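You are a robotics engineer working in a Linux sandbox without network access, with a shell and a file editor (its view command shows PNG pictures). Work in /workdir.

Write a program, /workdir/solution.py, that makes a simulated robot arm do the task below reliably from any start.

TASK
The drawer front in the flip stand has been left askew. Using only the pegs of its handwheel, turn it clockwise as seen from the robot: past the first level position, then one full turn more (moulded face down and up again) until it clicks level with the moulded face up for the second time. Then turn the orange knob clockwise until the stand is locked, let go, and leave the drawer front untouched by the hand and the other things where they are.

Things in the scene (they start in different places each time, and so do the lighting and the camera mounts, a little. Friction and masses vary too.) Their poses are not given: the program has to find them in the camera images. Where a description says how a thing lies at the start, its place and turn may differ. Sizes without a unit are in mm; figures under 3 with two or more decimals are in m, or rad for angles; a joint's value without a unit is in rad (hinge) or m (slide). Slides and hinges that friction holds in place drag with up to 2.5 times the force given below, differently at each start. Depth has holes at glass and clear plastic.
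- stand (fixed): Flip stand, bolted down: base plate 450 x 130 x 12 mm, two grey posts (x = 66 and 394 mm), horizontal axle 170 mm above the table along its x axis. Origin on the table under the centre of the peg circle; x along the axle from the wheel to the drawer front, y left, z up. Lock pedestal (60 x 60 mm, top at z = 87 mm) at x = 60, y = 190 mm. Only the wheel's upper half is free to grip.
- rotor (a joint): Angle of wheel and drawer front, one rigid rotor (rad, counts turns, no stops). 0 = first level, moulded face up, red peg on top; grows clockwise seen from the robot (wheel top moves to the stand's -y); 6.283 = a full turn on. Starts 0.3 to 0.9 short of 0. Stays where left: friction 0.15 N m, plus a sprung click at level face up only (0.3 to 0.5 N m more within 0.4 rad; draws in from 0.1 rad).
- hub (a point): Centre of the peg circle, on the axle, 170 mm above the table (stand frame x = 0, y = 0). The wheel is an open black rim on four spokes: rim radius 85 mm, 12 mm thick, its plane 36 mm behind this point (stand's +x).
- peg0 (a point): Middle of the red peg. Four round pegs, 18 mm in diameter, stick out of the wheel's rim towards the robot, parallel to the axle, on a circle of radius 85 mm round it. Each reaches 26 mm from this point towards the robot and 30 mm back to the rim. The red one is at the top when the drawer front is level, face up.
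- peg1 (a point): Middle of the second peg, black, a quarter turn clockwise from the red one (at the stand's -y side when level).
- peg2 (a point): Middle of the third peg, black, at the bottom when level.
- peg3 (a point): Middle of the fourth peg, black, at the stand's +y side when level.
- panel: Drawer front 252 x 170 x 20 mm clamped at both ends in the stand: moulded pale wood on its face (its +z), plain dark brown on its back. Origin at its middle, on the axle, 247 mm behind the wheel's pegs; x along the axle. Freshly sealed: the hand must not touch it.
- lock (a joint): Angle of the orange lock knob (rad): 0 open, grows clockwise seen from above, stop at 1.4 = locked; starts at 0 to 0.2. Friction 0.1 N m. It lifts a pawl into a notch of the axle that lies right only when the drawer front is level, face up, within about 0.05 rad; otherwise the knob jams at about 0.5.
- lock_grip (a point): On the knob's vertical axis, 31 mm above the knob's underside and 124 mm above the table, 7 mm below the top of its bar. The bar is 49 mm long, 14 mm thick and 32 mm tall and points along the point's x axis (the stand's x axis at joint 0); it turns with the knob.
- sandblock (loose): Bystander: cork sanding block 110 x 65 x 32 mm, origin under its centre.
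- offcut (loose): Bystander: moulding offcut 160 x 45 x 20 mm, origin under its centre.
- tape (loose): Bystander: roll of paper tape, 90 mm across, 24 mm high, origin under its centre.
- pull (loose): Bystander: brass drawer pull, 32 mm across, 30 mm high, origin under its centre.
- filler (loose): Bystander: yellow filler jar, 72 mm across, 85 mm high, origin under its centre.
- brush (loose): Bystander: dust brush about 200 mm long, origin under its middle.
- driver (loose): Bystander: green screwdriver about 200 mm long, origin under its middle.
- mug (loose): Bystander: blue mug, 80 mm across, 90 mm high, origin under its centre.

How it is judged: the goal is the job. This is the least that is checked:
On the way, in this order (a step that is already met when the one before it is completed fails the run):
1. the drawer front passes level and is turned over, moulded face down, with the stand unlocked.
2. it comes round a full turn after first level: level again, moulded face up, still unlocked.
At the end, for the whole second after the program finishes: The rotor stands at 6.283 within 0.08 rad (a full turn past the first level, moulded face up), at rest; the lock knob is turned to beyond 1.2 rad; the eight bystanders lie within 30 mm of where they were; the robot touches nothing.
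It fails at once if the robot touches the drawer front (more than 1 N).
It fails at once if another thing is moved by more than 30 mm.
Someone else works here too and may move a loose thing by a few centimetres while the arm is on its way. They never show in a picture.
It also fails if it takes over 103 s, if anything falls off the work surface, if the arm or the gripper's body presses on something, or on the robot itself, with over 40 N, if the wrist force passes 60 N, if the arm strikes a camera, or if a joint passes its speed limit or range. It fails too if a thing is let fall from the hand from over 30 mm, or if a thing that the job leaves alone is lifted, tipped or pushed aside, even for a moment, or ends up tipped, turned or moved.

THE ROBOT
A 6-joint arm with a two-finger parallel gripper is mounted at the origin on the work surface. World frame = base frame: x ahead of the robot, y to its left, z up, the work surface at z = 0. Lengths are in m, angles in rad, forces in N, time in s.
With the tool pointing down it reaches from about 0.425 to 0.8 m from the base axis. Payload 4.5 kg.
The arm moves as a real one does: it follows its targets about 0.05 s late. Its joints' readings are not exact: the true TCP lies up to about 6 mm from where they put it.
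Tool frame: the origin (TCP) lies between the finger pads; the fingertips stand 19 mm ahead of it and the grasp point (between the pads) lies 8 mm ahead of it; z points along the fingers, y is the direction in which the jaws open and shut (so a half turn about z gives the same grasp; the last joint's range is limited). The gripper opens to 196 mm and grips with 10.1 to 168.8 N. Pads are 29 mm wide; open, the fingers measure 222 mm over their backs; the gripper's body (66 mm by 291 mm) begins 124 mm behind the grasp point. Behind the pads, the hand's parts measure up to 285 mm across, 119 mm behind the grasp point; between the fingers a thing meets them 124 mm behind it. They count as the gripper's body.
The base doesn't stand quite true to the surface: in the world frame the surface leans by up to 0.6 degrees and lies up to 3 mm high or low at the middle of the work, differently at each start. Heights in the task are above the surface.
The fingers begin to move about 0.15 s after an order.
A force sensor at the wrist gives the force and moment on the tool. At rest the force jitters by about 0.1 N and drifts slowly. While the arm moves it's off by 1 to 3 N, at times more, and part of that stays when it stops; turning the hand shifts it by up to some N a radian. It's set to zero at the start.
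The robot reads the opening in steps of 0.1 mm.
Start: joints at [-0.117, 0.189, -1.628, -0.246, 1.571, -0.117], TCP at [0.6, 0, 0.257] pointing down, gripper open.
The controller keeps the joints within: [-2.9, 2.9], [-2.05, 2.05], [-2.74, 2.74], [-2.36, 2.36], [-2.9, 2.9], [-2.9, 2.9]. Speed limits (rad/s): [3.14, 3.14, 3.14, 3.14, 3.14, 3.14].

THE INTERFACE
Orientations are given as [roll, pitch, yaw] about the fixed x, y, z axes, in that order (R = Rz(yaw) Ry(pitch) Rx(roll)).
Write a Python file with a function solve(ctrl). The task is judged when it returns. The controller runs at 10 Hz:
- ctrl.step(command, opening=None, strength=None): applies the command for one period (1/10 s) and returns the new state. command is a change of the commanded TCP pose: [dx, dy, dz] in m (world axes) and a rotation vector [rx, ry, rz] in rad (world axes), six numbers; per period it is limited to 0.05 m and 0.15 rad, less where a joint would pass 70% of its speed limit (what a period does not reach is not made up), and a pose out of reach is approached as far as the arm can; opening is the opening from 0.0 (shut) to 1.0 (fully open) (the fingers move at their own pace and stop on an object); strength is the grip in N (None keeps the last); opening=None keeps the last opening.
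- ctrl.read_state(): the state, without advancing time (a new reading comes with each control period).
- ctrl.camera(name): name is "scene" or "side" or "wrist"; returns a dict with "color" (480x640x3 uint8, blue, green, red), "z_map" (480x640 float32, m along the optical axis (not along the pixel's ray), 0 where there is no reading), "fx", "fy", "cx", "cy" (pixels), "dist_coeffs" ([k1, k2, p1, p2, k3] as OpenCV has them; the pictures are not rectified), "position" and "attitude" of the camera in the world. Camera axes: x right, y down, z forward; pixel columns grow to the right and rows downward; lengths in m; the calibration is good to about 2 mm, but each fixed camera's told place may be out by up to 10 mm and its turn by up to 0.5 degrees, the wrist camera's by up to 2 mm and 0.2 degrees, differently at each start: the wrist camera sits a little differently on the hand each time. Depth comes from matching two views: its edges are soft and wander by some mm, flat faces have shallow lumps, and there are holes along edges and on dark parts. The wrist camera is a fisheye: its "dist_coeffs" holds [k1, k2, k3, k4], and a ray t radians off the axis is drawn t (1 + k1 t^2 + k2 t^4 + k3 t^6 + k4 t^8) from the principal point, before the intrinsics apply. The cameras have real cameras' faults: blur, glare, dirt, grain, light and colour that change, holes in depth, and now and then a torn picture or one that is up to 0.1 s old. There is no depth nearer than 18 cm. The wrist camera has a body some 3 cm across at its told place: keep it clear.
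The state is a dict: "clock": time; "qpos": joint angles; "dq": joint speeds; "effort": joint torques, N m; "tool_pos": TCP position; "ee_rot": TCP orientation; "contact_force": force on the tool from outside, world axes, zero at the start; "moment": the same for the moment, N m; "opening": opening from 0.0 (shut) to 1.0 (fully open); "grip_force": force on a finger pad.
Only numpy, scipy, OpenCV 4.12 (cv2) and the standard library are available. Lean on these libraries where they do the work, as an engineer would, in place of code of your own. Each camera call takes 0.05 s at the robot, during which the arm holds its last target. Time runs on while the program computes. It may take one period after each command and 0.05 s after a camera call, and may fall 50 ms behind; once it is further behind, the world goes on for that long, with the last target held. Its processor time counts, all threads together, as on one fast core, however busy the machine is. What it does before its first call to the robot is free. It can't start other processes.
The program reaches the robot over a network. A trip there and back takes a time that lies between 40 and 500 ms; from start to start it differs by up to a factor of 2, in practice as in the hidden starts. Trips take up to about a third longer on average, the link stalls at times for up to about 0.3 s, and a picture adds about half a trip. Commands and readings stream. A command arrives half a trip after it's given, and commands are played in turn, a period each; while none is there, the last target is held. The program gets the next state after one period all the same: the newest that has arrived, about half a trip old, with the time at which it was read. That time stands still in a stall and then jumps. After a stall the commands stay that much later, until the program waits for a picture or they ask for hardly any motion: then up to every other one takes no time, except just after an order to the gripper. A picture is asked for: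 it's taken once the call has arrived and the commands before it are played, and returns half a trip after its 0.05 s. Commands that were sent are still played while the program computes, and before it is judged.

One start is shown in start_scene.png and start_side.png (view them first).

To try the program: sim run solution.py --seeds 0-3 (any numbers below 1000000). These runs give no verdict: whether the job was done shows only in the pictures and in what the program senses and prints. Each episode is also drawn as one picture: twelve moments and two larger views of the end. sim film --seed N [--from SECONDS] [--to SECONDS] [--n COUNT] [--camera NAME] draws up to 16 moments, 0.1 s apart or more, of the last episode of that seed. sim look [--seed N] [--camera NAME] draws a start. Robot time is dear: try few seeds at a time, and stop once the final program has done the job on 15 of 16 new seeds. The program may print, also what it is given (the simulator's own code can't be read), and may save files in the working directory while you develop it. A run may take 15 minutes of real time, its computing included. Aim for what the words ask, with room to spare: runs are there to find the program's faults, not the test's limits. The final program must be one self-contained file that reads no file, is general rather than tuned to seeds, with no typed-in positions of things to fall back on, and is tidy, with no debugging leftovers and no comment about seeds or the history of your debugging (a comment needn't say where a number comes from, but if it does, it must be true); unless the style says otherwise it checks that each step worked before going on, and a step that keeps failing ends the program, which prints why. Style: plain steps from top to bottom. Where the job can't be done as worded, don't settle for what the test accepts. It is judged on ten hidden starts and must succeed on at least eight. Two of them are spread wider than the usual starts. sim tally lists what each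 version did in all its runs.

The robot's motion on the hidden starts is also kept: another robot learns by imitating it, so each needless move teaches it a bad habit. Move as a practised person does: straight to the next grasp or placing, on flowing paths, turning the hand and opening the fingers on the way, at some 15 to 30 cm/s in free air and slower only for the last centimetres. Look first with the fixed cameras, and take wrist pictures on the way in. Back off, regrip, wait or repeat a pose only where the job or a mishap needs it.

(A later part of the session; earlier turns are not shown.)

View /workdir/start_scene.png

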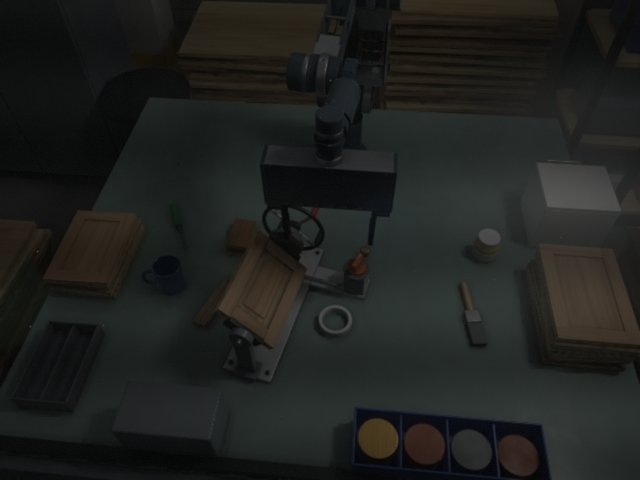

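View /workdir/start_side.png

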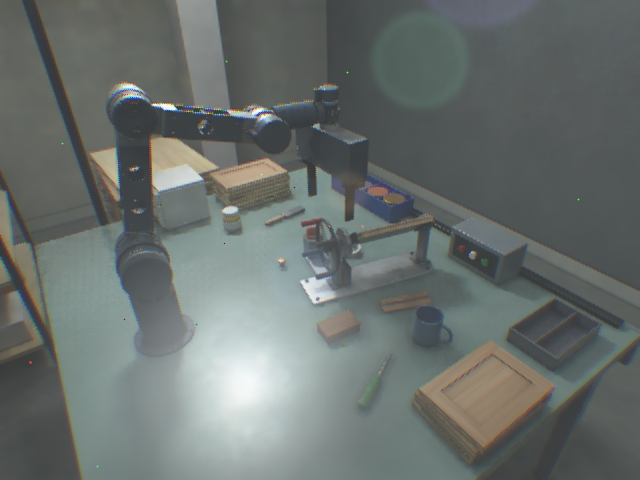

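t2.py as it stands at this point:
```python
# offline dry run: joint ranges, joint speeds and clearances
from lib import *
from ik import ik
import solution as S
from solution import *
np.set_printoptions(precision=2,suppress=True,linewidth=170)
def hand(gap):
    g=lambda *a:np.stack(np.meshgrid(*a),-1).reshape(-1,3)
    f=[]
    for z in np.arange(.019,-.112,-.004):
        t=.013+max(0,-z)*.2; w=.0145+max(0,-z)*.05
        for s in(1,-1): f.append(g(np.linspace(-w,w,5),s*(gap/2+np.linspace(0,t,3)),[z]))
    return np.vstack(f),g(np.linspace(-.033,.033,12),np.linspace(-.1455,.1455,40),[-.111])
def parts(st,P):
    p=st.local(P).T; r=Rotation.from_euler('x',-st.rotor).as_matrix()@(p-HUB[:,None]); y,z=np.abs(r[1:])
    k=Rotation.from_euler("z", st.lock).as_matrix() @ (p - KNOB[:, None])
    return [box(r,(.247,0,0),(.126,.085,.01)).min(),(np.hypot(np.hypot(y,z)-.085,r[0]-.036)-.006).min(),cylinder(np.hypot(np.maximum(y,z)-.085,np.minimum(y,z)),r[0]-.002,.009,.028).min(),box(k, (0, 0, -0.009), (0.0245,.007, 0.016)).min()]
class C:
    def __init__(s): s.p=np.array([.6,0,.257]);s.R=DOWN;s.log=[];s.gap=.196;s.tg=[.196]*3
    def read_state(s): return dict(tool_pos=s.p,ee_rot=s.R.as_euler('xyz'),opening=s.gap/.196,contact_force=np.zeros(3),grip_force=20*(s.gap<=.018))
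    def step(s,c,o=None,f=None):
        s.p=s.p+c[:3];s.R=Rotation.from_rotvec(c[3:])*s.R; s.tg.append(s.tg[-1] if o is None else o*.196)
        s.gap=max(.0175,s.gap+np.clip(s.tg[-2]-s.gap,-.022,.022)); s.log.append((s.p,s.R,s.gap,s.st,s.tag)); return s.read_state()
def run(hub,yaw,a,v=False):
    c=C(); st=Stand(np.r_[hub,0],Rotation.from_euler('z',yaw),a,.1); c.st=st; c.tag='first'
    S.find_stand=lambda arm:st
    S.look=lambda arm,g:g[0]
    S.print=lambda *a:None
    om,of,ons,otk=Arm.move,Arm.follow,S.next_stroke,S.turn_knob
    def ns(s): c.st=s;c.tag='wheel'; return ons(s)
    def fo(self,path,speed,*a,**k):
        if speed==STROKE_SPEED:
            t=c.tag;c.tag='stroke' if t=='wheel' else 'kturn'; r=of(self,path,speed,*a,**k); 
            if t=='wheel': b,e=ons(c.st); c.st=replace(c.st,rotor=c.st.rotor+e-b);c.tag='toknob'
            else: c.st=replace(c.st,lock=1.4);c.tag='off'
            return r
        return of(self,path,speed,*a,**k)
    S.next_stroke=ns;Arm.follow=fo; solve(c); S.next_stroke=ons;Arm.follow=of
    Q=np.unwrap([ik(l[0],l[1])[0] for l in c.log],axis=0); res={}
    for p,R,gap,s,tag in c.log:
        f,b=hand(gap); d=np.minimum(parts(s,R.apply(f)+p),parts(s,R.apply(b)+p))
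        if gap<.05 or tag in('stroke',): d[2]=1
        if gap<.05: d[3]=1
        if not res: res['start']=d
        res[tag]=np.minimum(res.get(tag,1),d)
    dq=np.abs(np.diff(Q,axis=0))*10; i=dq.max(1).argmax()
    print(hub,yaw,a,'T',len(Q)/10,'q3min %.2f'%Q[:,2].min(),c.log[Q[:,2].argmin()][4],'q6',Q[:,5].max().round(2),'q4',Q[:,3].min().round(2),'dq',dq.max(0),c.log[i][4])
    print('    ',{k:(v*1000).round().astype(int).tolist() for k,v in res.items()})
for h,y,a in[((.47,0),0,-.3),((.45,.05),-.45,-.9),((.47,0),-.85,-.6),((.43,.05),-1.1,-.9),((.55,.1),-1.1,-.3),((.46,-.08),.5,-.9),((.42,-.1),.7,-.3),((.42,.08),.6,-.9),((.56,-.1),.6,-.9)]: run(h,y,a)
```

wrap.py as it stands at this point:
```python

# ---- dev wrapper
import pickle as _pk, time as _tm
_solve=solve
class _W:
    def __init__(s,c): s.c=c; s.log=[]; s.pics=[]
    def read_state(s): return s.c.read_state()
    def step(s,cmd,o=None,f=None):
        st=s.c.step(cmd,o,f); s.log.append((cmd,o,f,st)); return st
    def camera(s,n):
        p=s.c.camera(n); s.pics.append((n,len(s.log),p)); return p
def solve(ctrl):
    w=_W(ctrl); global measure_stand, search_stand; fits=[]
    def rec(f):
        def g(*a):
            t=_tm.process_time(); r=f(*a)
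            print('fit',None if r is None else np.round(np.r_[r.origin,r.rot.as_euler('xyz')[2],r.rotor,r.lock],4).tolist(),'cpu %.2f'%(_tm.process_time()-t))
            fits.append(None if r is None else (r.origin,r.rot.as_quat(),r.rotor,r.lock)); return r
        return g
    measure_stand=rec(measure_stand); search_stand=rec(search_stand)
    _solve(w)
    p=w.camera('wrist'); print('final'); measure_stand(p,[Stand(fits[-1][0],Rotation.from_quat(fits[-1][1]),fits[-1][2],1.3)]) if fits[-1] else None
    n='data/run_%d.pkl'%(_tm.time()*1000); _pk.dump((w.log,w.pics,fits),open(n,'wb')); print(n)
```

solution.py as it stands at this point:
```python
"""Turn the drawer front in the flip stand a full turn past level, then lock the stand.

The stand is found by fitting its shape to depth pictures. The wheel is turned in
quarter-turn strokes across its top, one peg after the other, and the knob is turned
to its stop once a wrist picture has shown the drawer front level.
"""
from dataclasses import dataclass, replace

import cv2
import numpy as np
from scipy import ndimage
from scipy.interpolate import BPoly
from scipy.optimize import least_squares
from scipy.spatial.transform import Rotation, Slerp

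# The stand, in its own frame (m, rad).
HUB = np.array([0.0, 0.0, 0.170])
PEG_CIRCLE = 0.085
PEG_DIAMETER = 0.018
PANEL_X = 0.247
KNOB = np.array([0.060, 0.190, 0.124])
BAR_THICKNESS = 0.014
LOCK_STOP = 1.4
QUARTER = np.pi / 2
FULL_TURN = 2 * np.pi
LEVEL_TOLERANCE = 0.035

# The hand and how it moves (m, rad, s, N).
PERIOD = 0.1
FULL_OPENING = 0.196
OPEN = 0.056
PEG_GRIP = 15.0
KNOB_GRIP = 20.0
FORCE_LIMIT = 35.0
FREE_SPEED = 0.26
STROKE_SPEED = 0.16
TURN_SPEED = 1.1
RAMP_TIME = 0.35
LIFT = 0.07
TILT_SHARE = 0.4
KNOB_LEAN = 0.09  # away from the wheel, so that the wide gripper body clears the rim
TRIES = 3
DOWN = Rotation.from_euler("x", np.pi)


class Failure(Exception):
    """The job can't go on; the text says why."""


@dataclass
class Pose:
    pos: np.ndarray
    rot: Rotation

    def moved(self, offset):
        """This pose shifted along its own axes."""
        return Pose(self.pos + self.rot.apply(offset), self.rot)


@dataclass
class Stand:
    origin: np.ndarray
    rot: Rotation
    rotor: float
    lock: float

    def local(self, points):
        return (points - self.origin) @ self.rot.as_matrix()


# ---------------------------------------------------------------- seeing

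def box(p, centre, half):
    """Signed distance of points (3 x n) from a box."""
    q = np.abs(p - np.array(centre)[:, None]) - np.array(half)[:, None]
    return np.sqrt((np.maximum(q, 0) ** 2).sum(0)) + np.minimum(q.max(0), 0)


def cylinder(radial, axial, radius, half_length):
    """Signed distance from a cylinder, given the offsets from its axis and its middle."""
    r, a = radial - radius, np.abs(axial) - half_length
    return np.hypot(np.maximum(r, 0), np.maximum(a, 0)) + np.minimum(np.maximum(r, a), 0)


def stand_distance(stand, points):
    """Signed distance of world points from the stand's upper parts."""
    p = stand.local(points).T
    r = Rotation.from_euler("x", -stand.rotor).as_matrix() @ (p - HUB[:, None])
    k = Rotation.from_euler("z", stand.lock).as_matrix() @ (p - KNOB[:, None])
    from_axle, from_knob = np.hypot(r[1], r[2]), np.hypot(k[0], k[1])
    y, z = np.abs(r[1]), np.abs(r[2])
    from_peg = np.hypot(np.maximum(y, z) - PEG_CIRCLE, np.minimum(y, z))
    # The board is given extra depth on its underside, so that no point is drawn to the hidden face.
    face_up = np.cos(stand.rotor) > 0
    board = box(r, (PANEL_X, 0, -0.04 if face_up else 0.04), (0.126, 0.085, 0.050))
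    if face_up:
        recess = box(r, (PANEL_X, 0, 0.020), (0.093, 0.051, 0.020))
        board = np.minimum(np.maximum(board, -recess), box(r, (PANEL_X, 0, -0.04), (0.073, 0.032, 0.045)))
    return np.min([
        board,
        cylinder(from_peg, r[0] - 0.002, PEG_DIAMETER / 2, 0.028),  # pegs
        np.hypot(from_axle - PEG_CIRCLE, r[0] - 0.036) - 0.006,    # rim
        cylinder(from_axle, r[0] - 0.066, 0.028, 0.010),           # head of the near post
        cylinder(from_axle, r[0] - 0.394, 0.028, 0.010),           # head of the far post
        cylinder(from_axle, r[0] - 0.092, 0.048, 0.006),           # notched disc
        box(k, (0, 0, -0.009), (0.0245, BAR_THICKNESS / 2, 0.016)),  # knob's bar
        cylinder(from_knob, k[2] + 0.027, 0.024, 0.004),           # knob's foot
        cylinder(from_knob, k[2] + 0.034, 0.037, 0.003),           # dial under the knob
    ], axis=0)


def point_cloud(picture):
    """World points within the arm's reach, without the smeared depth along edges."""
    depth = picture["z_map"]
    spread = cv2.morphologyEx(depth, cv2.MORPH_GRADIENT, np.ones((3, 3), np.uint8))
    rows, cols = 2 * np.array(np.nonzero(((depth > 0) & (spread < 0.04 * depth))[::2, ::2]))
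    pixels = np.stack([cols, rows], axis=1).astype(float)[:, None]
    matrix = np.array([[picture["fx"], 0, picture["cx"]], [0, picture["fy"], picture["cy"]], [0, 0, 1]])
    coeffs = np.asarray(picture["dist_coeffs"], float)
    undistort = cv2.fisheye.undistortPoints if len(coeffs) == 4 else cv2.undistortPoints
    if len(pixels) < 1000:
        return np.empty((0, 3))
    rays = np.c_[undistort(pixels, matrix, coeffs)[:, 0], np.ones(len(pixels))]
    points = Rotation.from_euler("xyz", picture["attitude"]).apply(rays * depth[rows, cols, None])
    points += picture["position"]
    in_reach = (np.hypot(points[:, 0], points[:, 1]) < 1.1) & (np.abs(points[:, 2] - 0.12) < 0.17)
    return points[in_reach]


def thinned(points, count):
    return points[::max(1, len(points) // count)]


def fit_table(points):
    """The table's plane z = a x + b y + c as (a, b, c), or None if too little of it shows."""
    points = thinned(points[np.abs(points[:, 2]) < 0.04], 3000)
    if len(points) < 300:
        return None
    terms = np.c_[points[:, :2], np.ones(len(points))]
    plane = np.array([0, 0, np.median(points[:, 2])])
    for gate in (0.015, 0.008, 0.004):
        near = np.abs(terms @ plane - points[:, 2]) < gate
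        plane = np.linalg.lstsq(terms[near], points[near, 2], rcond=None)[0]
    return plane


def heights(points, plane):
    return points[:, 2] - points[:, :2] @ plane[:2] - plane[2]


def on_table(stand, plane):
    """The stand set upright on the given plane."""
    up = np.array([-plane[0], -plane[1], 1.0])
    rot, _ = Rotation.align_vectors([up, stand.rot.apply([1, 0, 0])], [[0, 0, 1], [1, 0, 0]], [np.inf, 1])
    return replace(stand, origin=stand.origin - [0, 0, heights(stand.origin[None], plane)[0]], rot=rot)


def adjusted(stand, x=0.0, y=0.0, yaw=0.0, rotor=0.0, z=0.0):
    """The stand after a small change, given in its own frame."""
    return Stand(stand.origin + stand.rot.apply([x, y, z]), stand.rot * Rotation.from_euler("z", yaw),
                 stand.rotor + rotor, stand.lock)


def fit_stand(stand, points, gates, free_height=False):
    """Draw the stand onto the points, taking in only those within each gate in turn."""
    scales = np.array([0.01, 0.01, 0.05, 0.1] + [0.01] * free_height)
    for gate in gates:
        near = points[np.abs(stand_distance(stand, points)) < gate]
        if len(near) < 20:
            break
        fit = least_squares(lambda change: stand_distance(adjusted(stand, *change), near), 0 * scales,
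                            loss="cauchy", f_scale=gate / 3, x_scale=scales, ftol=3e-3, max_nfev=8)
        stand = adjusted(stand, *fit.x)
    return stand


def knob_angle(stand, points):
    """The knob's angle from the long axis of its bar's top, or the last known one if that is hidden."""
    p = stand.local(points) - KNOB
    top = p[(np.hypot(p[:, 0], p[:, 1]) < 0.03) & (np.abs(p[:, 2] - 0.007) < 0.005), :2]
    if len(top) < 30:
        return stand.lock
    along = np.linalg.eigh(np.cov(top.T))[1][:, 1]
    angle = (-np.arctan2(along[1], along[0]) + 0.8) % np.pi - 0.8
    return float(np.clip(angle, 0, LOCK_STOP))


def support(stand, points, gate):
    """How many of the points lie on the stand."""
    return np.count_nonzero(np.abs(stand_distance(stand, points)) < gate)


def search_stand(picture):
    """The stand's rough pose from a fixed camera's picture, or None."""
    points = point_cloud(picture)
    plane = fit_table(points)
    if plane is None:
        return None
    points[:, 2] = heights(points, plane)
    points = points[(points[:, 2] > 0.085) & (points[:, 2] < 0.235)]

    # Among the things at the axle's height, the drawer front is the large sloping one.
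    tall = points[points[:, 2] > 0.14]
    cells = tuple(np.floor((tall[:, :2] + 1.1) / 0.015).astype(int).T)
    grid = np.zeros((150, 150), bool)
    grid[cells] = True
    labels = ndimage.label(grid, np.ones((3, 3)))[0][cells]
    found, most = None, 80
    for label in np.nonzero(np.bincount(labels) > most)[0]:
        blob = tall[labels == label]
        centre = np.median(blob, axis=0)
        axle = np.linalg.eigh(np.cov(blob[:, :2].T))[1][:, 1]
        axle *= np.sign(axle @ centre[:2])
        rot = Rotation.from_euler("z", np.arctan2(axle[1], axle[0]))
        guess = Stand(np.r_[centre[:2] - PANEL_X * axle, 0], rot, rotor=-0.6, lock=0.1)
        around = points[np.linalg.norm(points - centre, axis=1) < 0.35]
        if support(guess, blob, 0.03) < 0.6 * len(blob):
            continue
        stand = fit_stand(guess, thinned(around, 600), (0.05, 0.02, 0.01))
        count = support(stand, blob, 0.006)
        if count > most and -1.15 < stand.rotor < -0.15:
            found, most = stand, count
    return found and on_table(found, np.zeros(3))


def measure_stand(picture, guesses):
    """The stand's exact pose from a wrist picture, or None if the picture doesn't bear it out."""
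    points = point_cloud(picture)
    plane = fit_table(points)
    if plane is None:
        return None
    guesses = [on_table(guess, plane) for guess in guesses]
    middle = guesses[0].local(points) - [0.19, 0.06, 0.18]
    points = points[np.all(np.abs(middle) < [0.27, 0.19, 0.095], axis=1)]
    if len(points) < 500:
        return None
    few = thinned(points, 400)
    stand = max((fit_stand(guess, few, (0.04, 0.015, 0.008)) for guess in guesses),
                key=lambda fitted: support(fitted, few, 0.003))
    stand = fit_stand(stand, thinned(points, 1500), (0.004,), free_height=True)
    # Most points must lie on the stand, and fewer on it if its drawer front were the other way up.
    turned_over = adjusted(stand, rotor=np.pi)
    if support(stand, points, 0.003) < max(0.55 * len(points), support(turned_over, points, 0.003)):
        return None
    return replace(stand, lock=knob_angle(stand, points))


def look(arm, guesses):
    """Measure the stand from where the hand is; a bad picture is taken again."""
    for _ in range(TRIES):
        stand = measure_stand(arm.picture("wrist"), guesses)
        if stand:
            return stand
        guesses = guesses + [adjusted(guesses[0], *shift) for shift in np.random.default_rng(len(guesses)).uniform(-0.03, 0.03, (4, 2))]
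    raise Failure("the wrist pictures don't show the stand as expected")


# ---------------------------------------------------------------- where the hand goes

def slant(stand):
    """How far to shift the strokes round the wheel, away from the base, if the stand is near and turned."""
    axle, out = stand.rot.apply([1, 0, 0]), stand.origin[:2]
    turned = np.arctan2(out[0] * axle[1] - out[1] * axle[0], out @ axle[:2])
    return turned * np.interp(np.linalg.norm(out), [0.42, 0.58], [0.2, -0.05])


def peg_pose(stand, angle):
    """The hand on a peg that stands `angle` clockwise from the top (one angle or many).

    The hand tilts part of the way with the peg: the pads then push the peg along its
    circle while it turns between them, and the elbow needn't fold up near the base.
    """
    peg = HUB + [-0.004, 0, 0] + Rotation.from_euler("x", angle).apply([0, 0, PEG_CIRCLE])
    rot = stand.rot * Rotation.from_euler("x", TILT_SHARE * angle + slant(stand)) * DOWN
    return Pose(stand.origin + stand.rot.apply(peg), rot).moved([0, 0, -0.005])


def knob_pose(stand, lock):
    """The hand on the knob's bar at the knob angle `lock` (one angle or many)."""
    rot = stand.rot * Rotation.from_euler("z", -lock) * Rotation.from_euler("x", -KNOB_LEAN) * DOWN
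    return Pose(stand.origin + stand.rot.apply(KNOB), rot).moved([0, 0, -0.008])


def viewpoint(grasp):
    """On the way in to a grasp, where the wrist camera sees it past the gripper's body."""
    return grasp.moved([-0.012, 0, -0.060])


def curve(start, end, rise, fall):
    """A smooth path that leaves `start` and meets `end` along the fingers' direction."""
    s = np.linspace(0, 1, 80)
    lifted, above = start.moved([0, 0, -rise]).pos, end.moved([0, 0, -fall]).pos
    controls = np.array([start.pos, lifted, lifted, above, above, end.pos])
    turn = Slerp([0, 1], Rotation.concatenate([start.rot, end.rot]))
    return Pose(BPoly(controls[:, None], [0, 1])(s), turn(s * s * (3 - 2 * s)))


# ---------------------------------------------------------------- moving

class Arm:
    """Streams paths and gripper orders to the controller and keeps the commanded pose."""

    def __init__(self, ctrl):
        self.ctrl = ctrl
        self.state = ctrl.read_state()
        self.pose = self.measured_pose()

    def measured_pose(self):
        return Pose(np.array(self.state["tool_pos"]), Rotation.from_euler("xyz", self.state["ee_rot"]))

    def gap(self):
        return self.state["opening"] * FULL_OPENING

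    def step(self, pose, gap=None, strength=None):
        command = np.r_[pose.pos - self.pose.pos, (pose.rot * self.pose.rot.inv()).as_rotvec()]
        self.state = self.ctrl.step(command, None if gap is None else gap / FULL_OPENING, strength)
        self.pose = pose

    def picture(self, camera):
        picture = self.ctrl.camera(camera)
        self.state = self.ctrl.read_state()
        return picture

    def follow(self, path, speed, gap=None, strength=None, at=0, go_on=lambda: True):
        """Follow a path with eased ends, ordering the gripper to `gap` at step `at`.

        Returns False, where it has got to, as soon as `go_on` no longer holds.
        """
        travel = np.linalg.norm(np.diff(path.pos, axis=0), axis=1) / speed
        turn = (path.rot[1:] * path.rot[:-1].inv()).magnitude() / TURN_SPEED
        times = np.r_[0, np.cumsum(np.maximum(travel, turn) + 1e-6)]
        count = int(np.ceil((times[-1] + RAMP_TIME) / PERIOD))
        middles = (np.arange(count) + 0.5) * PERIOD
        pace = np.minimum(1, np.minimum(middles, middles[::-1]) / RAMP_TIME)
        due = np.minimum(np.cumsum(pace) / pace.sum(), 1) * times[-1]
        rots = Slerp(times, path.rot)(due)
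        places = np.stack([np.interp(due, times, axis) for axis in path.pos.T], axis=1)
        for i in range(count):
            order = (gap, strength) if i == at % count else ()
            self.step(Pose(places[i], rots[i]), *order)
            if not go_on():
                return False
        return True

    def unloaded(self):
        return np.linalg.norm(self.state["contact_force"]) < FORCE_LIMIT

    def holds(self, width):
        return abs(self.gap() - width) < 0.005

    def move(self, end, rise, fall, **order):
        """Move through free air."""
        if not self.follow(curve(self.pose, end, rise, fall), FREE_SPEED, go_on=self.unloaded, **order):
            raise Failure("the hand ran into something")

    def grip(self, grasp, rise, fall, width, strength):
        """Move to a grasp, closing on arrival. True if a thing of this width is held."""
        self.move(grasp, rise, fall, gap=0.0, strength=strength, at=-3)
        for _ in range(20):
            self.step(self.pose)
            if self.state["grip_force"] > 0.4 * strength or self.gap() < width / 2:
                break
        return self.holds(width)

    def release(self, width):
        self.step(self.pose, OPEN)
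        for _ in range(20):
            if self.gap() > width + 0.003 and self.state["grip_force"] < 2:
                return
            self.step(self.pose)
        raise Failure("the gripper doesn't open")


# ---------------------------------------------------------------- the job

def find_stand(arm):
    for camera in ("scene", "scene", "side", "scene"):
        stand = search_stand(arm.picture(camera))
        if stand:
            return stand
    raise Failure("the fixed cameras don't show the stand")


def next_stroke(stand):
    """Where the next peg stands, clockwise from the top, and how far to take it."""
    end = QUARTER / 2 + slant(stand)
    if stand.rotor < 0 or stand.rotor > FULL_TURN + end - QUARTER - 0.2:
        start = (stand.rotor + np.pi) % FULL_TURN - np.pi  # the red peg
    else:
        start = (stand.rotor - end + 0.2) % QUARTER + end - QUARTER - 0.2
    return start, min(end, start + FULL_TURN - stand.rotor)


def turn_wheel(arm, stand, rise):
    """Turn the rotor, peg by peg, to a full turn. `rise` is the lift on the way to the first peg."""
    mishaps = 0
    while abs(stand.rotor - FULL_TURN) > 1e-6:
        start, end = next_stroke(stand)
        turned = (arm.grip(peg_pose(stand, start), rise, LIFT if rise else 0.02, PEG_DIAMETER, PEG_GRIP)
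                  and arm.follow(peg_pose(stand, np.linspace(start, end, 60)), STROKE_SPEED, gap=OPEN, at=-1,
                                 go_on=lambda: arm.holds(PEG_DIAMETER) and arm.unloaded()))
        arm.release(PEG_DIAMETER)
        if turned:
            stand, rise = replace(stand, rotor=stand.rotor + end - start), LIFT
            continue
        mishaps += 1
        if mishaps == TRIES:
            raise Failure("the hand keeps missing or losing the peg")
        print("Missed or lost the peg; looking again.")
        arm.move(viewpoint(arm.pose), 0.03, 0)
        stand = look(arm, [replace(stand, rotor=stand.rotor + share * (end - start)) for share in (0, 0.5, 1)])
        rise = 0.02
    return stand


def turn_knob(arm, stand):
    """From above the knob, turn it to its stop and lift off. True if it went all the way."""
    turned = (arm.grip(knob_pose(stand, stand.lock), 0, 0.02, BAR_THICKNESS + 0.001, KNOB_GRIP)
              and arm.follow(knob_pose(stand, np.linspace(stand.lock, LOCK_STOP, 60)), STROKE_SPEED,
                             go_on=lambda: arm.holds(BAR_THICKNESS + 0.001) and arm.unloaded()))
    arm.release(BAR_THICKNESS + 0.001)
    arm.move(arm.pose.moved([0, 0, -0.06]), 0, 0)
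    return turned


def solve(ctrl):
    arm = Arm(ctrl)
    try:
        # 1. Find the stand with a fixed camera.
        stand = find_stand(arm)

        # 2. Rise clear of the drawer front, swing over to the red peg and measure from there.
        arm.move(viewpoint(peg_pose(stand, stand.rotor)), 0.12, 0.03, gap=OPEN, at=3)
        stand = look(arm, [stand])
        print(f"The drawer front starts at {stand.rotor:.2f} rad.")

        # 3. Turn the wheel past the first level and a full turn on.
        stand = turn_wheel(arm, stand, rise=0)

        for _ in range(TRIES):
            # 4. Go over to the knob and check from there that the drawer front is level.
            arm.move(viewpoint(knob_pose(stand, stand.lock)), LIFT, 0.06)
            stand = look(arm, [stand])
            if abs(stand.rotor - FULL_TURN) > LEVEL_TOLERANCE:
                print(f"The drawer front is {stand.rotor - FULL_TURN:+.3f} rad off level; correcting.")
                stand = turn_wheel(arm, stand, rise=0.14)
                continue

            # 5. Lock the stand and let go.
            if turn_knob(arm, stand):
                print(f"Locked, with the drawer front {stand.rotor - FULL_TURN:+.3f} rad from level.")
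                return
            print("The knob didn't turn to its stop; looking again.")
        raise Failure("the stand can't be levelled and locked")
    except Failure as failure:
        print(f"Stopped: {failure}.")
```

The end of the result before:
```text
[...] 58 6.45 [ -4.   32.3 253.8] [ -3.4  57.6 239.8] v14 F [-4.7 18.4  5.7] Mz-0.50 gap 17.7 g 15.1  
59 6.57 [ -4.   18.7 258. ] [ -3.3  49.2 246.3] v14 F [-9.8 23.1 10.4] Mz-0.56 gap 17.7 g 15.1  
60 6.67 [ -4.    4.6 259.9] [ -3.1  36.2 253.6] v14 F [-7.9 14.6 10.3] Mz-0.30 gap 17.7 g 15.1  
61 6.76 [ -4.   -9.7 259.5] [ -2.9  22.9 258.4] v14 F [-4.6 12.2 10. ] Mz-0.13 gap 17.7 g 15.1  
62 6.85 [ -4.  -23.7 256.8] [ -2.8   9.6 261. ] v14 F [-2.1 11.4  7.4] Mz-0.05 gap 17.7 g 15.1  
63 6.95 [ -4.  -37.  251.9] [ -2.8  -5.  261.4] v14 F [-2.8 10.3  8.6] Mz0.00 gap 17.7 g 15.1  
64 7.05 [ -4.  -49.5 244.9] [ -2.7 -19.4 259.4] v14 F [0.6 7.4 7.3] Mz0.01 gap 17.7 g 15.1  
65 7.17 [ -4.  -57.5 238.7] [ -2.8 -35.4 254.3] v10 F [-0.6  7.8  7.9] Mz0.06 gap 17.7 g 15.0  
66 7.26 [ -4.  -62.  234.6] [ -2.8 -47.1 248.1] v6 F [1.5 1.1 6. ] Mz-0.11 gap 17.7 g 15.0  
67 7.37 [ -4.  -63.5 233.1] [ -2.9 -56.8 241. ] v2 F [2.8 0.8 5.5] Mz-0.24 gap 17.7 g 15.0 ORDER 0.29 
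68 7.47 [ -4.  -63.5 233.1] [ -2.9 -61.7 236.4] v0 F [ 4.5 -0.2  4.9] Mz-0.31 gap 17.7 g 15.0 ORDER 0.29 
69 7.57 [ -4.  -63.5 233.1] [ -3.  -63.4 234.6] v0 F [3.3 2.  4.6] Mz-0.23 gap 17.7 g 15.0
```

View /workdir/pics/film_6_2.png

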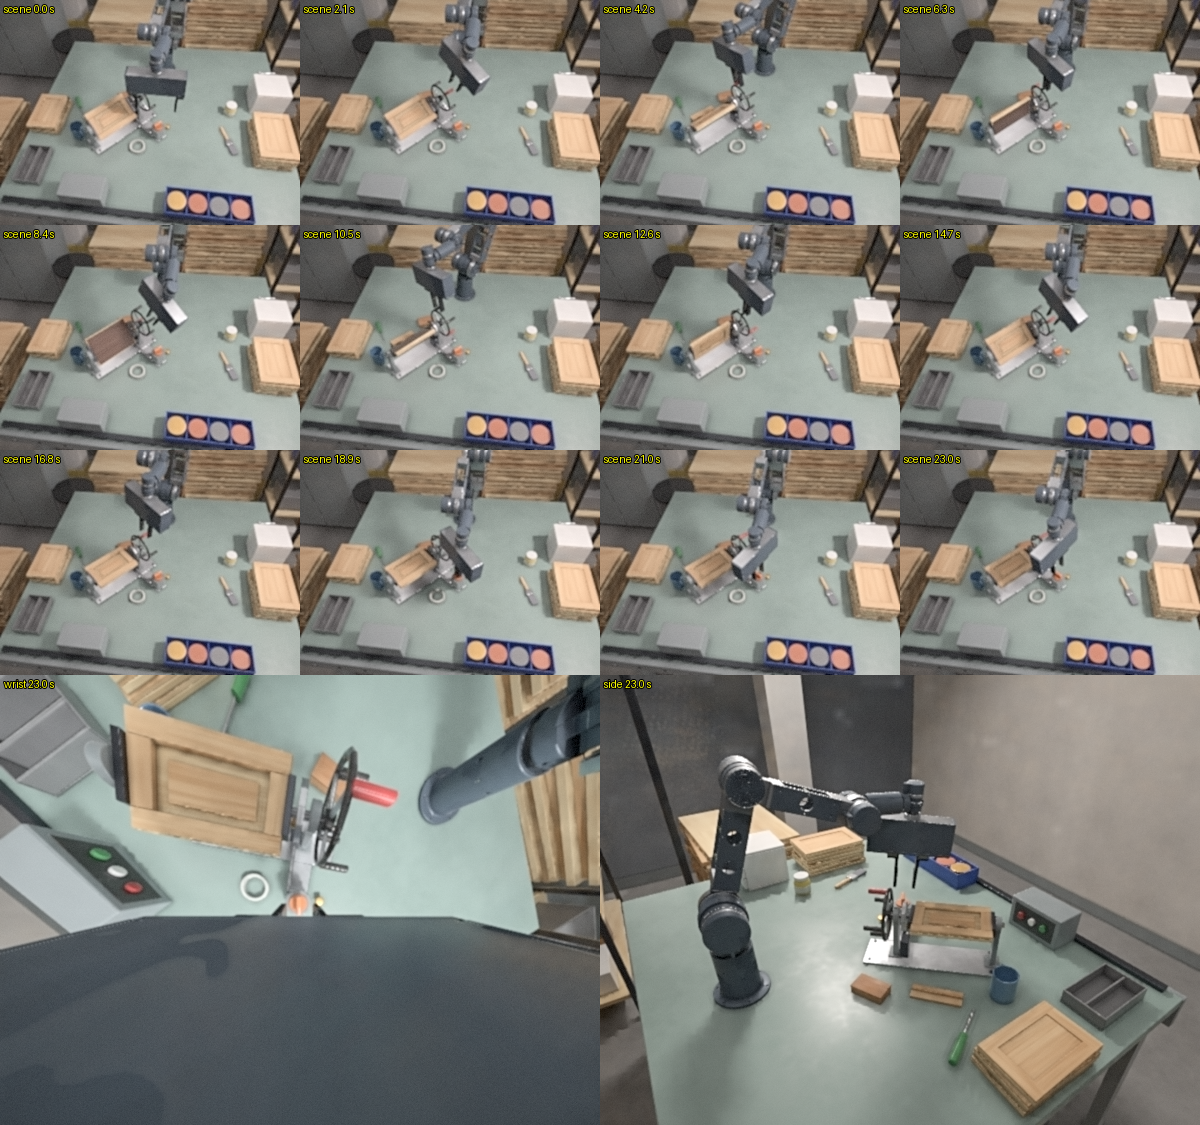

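```bash
cd /workdir; python3 - <<'E'
s=open('solution.py').read()
def rep(a,b):
    global s
    assert s.count(a)==1,(a,s.count(a)); s=s.replace(a,b)
rep("PEG_GRIP = 15.0\nKNOB_GRIP = 20.0\nFORCE_LIMIT = 35.0","GRIP = 15.0\nFORCE_LIMIT = 40.0\nGIVE = 2e-5  # how far the hand yields per newton in one period while it holds the knob")
rep("LOCK_STOP = 1.4\n","LOCK_STOP = 1.4\nLOCKED = 1.25\n")
rep("LIFT = 0.07\n","LIFT = 0.08\n")
a=s.index("def look(");b=s.index("# ---------------------------------------------------------------- where")
s=s[:a]+'''def look(arm, guesses):
    """Measure the stand from where the hand is; if that fails, take a new picture and search wider."""
    shifted = [adjusted(guesses[0], x, y) for x in (-0.02, 0.02) for y in (-0.02, 0.02)]
    arm.step(arm.pose)  # a picture may be one period old
    for attempt in range(TRIES):
        stand = measure_stand(arm.picture("wrist"), guesses + shifted if attempt else guesses)
        if stand:
            return stand
    raise Failure("the wrist pictures don't show the stand as expected")


'''+s[b:]
rep("""    lifted, above = start.moved([0, 0, -rise]).pos, end.moved([0, 0, -fall]).pos
    controls = np.array([start.pos, lifted, lifted, above, above, end.pos])
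""","""    controls = np.array([start.pos, start.moved([0, 0, -rise]).pos, end.moved([0, 0, -fall]).pos, end.pos])
""")
a=s.index("class Arm:")
s=s[:a]+'''class Arm:
    """Streams paths and gripper orders to the controller and keeps the commanded pose."""

    def __init__(self, ctrl):
        self.ctrl = ctrl
        self.state = ctrl.read_state()
        self.pose = Pose(np.array(self.state["tool_pos"]), Rotation.from_euler("xyz", self.state["ee_rot"]))

    def gap(self):
        return self.state["opening"] * FULL_OPENING

    def unloaded(self):
        return np.linalg.norm(self.state["contact_force"]) < FORCE_LIMIT

    def holds(self, width):
        return abs(self.gap() - width) < 0.005

    def step(self, pose, gap=None):
        command = np.r_[pose.pos - self.pose.pos, (pose.rot * self.pose.rot.inv()).as_rotvec()]
        order = () if gap is None else (gap / FULL_OPENING, GRIP)
        self.state = self.ctrl.step(command, *order)
        self.pose = pose

    def follow(self, path, speed, gap=None, at=0, holding=None, give=0.0):
        """Follow a path with eased ends, ordering the fingers to `gap` at step `at`.

        Stops and returns False if the force grows large or the thing of width `holding` is lost.
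        """
        travel = np.linalg.norm(np.diff(path.pos, axis=0), axis=1) / speed
        turn = (path.rot[1:] * path.rot[:-1].inv()).magnitude() / TURN_SPEED
        times = np.r_[0, np.cumsum(np.maximum(travel, turn) + 1e-6)]
        count = int(np.ceil((times[-1] + RAMP_TIME) / PERIOD))
        middles = (np.arange(count) + 0.5) * PERIOD
        pace = np.minimum(1, np.minimum(middles, middles[::-1]) / RAMP_TIME)
        due = np.minimum(np.cumsum(pace) / pace.sum(), 1) * times[-1]
        rots = Slerp(times, path.rot)(due)
        places = np.stack([np.interp(due, times, axis) for axis in path.pos.T], axis=1)
        yielded = np.zeros(3)
        for i in range(count):
            yielded = np.clip(yielded + give * np.asarray(self.state["contact_force"]), -0.006, 0.006)
            self.step(Pose(places[i] + yielded, rots[i]), gap if i == at % count else None)
            if not self.unloaded() or (holding and not self.holds(holding)):
                return False
        return True

    def move(self, end, rise, fall, gap=None, at=0):
        """Move through free air."""
        if not self.follow(curve(self.pose, end, rise, fall), FREE_SPEED, gap, at):
            raise Failure("the hand ran into something")

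    def grip(self, grasp, rise, fall, width):
        """Move to a grasp, closing on arrival. True if a thing of this width is held."""
        self.move(grasp, rise, fall, gap=0.0, at=-3)
        for _ in range(20):
            self.step(self.pose)
            if self.state["grip_force"] > 0.4 * GRIP or self.gap() < width / 2:
                break
        return self.holds(width)

    def release(self, width):
        """Open the fingers and wait until they are clear of a thing of this width."""
        for i in range(20):
            self.step(self.pose, None if i else OPEN)
            if self.gap() > width + 0.003 and self.state["grip_force"] < 2:
                return
        raise Failure("the gripper doesn't open")


# ---------------------------------------------------------------- the job

def find_stand(ctrl):
    for camera in ("scene", "scene", "wrist", "wrist"):
        stand = search_stand(ctrl.camera(camera))
        if stand:
            return stand
    raise Failure("the cameras don't show the stand")


def next_stroke(stand):
    """Where the next peg stands, clockwise from the top, and where to take it."""
    end = QUARTER / 2 + slant(stand)
    hindmost = end - QUARTER - 0.2
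    start = stand.rotor if stand.rotor < 0 else hindmost + (stand.rotor - hindmost) % QUARTER
    return start, min(end, start + FULL_TURN - stand.rotor)


def turn_wheel(arm, stand, rise, fall):
    """Turn the rotor, peg by peg, to a full turn. `rise` and `fall` shape the way to the first peg."""
    mishaps = 0
    while abs(stand.rotor - FULL_TURN) > 1e-6:
        start, end = next_stroke(stand)
        stroke = peg_pose(stand, np.linspace(start, end, 60))
        turned = (arm.grip(peg_pose(stand, start), rise, fall, PEG_DIAMETER)
                  and arm.follow(stroke, STROKE_SPEED, gap=OPEN, at=-1, holding=PEG_DIAMETER))
        arm.release(PEG_DIAMETER)
        if turned:
            stand = adjusted(stand, rotor=end - start)
            rise, fall = LIFT, LIFT
            continue
        mishaps += 1
        if mishaps == TRIES:
            raise Failure("the hand keeps missing or losing the peg")
        print("Missed or lost the peg; looking again.")
        arm.move(viewpoint(peg_pose(stand, 0.0)), LIFT, 0)
        stand = look(arm, [adjusted(stand, rotor=turn) for turn in np.linspace(0, end - start, 5)])
        rise, fall = 0, LIFT
    return stand


def go_to_knob(arm, stand):
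    """Move from the wheel to above the knob and measure the stand from there."""
    arm.move(viewpoint(knob_pose(stand, stand.lock)), 0.11, 0.08)
    return look(arm, [stand])


def turn_knob(arm, stand):
    """From above the knob, turn it to its stop, let go, lift off and measure the stand again."""
    twist = knob_pose(stand, np.linspace(stand.lock, LOCK_STOP, 60))
    if (arm.grip(knob_pose(stand, stand.lock), 0, 0.03, BAR_THICKNESS)
            and arm.follow(twist, STROKE_SPEED, holding=BAR_THICKNESS, give=GIVE)):
        stand = replace(stand, lock=LOCK_STOP)
    arm.release(BAR_THICKNESS + 0.002)
    arm.move(viewpoint(arm.pose), 0.03, 0)
    return look(arm, [stand])


def solve(ctrl):
    arm = Arm(ctrl)
    try:
        # 1. Find the stand with a fixed camera.
        stand = find_stand(ctrl)

        # 2. Rise clear of the drawer front, swing over to the red peg and measure from there.
        arm.move(viewpoint(peg_pose(stand, stand.rotor)), 0.15, 0.05, gap=OPEN, at=3)
        stand = look(arm, [stand])
        print(f"The drawer front starts at {stand.rotor:.2f} rad.")

        # 3. Turn the wheel past the first level and a full turn on.
        stand = turn_wheel(arm, stand, rise=0, fall=0.03)

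        # 4. Go over to the knob, and see from there whether the drawer front is level.
        stand = go_to_knob(arm, stand)

        # 5. Lock the stand, levelling the drawer front first if it needs it.
        for _ in range(TRIES):
            if abs(stand.rotor - FULL_TURN) > LEVEL_TOLERANCE:
                print(f"The drawer front is {stand.rotor - FULL_TURN:+.3f} rad off level; correcting.")
                stand = go_to_knob(arm, turn_wheel(arm, stand, rise=0.15, fall=0.11))
                continue
            stand = turn_knob(arm, stand)
            if stand.lock > LOCKED:
                print(f"Locked: knob at {stand.lock:.2f} rad, drawer front at {stand.rotor:.3f} rad.")
                return
            print(f"The knob got only to {stand.lock:.2f} rad.")
        raise Failure("the stand can't be levelled and locked")
    except Failure as failure:
        print(f"Stopped: {failure}.")
'''
rep('arm.picture("wrist")','arm.ctrl.camera("wrist")')
open('solution.py','w').write(s)

s=open('t2.py').read()
s=s.replace("S.look=lambda arm,g:g[0]","""n=[0]
    def lk(arm,g):
        n[0]+=1
        if n[0]==2 and v: c.st=replace(g[0],rotor=g[0].rotor-.15); return c.st
        return g[0]
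    S.look=lk""")
s=s[:s.index("for h,y,a in[")]+"""for h,y,a in[((.47,0),0,-.3),((.45,.05),-.45,-.9),((.47,0),-.85,-.6),((.43,.05),-1.1,-.9),((.54,.1),-1.,-.3),((.46,-.08),.5,-.9),((.42,-.1),.7,-.3),((.42,.08),.6,-.9),((.54,-.1),.6,-.9),((.52,.0),.2,-.9),((.41,.0),-1.,-.9)]: run(h,y,a)
run((.47,0),0,-.3,True)
"""
open('t2.py','w').write(s)
s=open('wrap.py').read()
s=s[:s.index("    p=w.camera('wrist'); print('final')")]+s[s.index("    n='data/run"):]
open('wrap.py','w').write(s)
E
python3 t2.py
```

```text
(0.47, 0) 0 -0.3 T 18.0 q3min -2.00 stroke q6 1.64 q4 -0.62 dq [1.13 0.63 0.85 0.72 0.99 1.13] wheel
     {'start': [42, 81, 95, 134], 'first': [42, 53, 45, 134], 'wheel': [110, 19, 15, 126], 'stroke': [110, 19, 1000, 1000], 'toknob': [79, 12, 17, 20], 'kturn': [82, 11, 1000, 1000], 'off': [97, 77, 73, 20]}
(0.45, 0.05) -0.45 -0.9 T 18.5 q3min -2.21 stroke q6 2.05 q4 -0.49 dq [1.12 0.99 0.96 0.79 0.9  1.28] first
     {'start': [9, 70, 77, 128], 'first': [9, 47, 45, 128], 'wheel': [110, 19, 15, 113], 'stroke': [110, 19, 1000, 1000], 'toknob': [79, 12, 17, 20], 'kturn': [82, 11, 1000, 1000], 'off': [97, 77, 73, 20]}
(0.47, 0) -0.85 -0.6 T 18.3 q3min -2.25 stroke q6 2.25 q4 -0.43 dq [0.89 1.22 1.43 1.06 0.74 1.33] wheel
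     {'start': [57, 83, 94, 112], 'first': [57, 51, 45, 112], 'wheel': [110, 19, 15, 115], 'stroke': [110, 19, 1000, 1000], 'toknob': [79, 12, 17, 20], 'kturn': [82, 11, 1000, 1000], 'off': [97, 77, 73, 20]}
(0.43, 0.05) -1.1 -0.9 T 18.7 q3min -2.19 stroke q6 2.49 q4 -0.5 dq [0.5  1.49 1.78 1.27 0.41 1.3 ] wheel
     {'start': [86, 85, 87, 111], 'first': [86, 50, 45, 111], 'wheel': [110, 19, 15, 105], 'stroke': [110, 19, 1000, 1000], 'toknob': [79, 12, 18, 20], 'kturn': [82, 11, 1000, 1000], 'off': [97, 77, 73, 20]}
(0.54, 0.1) -1.0 -0.3 T 18.2 q3min -2.35 stroke q6 2.48 q4 -0.81 dq [0.59 1.34 1.94 1.63 0.6  1.36] wheel
     {'start': [37, -3, 3, 161], 'first': [37, -3, 3, 161], 'wheel': [110, 19, 15, 126], 'stroke': [110, 19, 1000, 1000], 'toknob': [79, 12, 17, 20], 'kturn': [82, 11, 1000, 1000], 'off': [97, 77, 73, 20]}
(0.46, -0.08) 0.5 -0.9 T 18.6 q3min -2.38 toknob q6 1.07 q4 -0.78 dq [0.82 1.1  1.28 1.2  0.69 1.04] wheel
     {'start': [25, 59, 70, 177], 'first': [25, 42, 45, 146], 'wheel': [110, 19, 15, 116], 'stroke': [110, 19, 1000, 1000], 'toknob': [79, 12, 17, 20], 'kturn': [82, 11, 1000, 1000], 'off': [97, 77, 73, 20]}
(0.42, -0.1) 0.7 -0.3 T 18.3 q3min -2.60 toknob q6 0.83 q4 -0.73 dq [0.67 1.35 1.54 1.21 0.37 1.09] wheel
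     {'start': [46, 91, 102, 244], 'first': [46, 49, 45, 211], 'wheel': [110, 19, 15, 145], 'stroke': [110, 19, 1000, 1000], 'toknob': [79, 12, 17, 20], 'kturn': [82, 11, 1000, 1000], 'off': [97, 77, 73, 20]}
(0.42, 0.08) 0.6 -0.9 T 18.8 q3min -2.31 toknob q6 1.33 q4 -0.73 dq [1.09 0.9  0.84 0.87 0.85 1.08] wheel
     {'start': [13, 107, 118, 281], 'first': [13, 42, 45, 146], 'wheel': [110, 19, 15, 116], 'stroke': [110, 19, 1000, 1000], 'toknob': [79, 12, 17, 20], 'kturn': [82, 11, 1000, 1000], 'off': [97, 77, 73, 20]}
(0.54, -0.1) 0.6 -0.9 T 18.3 q3min -2.29 wheel q6 0.91 q4 -0.85 dq [0.7  1.09 1.56 1.54 0.73 1.05] wheel
     {'start': [58, -5, 9, 135], 'first': [58, -5, 9, 135], 'wheel': [110, 19, 15, 114], 'stroke': [110, 19, 1000, 1000], 'toknob': [79, 12, 17, 20], 'kturn': [82, 11, 1000, 1000], 'off': [97, 77, 73, 20]}
(0.52, 0.0) 0.2 -0.9 T 18.3 q3min -2.01 wheel q6 1.46 q4 -0.64 dq [0.99 0.52 0.79 0.65 0.96 1.02] kturn
     {'start': [73, 40, 50, 139], 'first': [73, 40, 45, 139], 'wheel': [110, 19, 15, 114], 'stroke': [110, 19, 1000, 1000], 'toknob': [79, 12, 17, 20], 'kturn': [82, 11, 1000, 1000], 'off': [97, 77, 73, 20]}
(0.41, 0.0) -1.0 -0.9 T 18.6 q3min -2.24 stroke q6 2.34 q4 -0.51 dq [0.75 1.38 1.49 1.05 0.52 1.28] wheel
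     {'start': [103, 124, 126, 113], 'first': [103, 50, 45, 113], 'wheel': [110, 19, 15, 107], 'stroke': [110, 19, 1000, 1000], 'toknob': [79, 12, 18, 20], 'kturn': [82, 11, 1000, 1000], 'off': [97, 77, 73, 20]}
(0.47, 0) 0 -0.3 T 21.8 q3min -2.00 stroke q6 1.64 q4 -0.62 dq [1.13 0.63 0.85 0.75 0.99 1.13] wheel
     {'start': [42, 81, 95, 134], 'first': [42, 53, 45, 134], 'wheel': [93, 19, 15, 50], 'stroke': [110, 19, 1000, 1000], 'toknob': [79, 12, 17, 20], 'kturn': [82, 11, 1000, 1000], 'off': [97, 77, 73, 20]}
```

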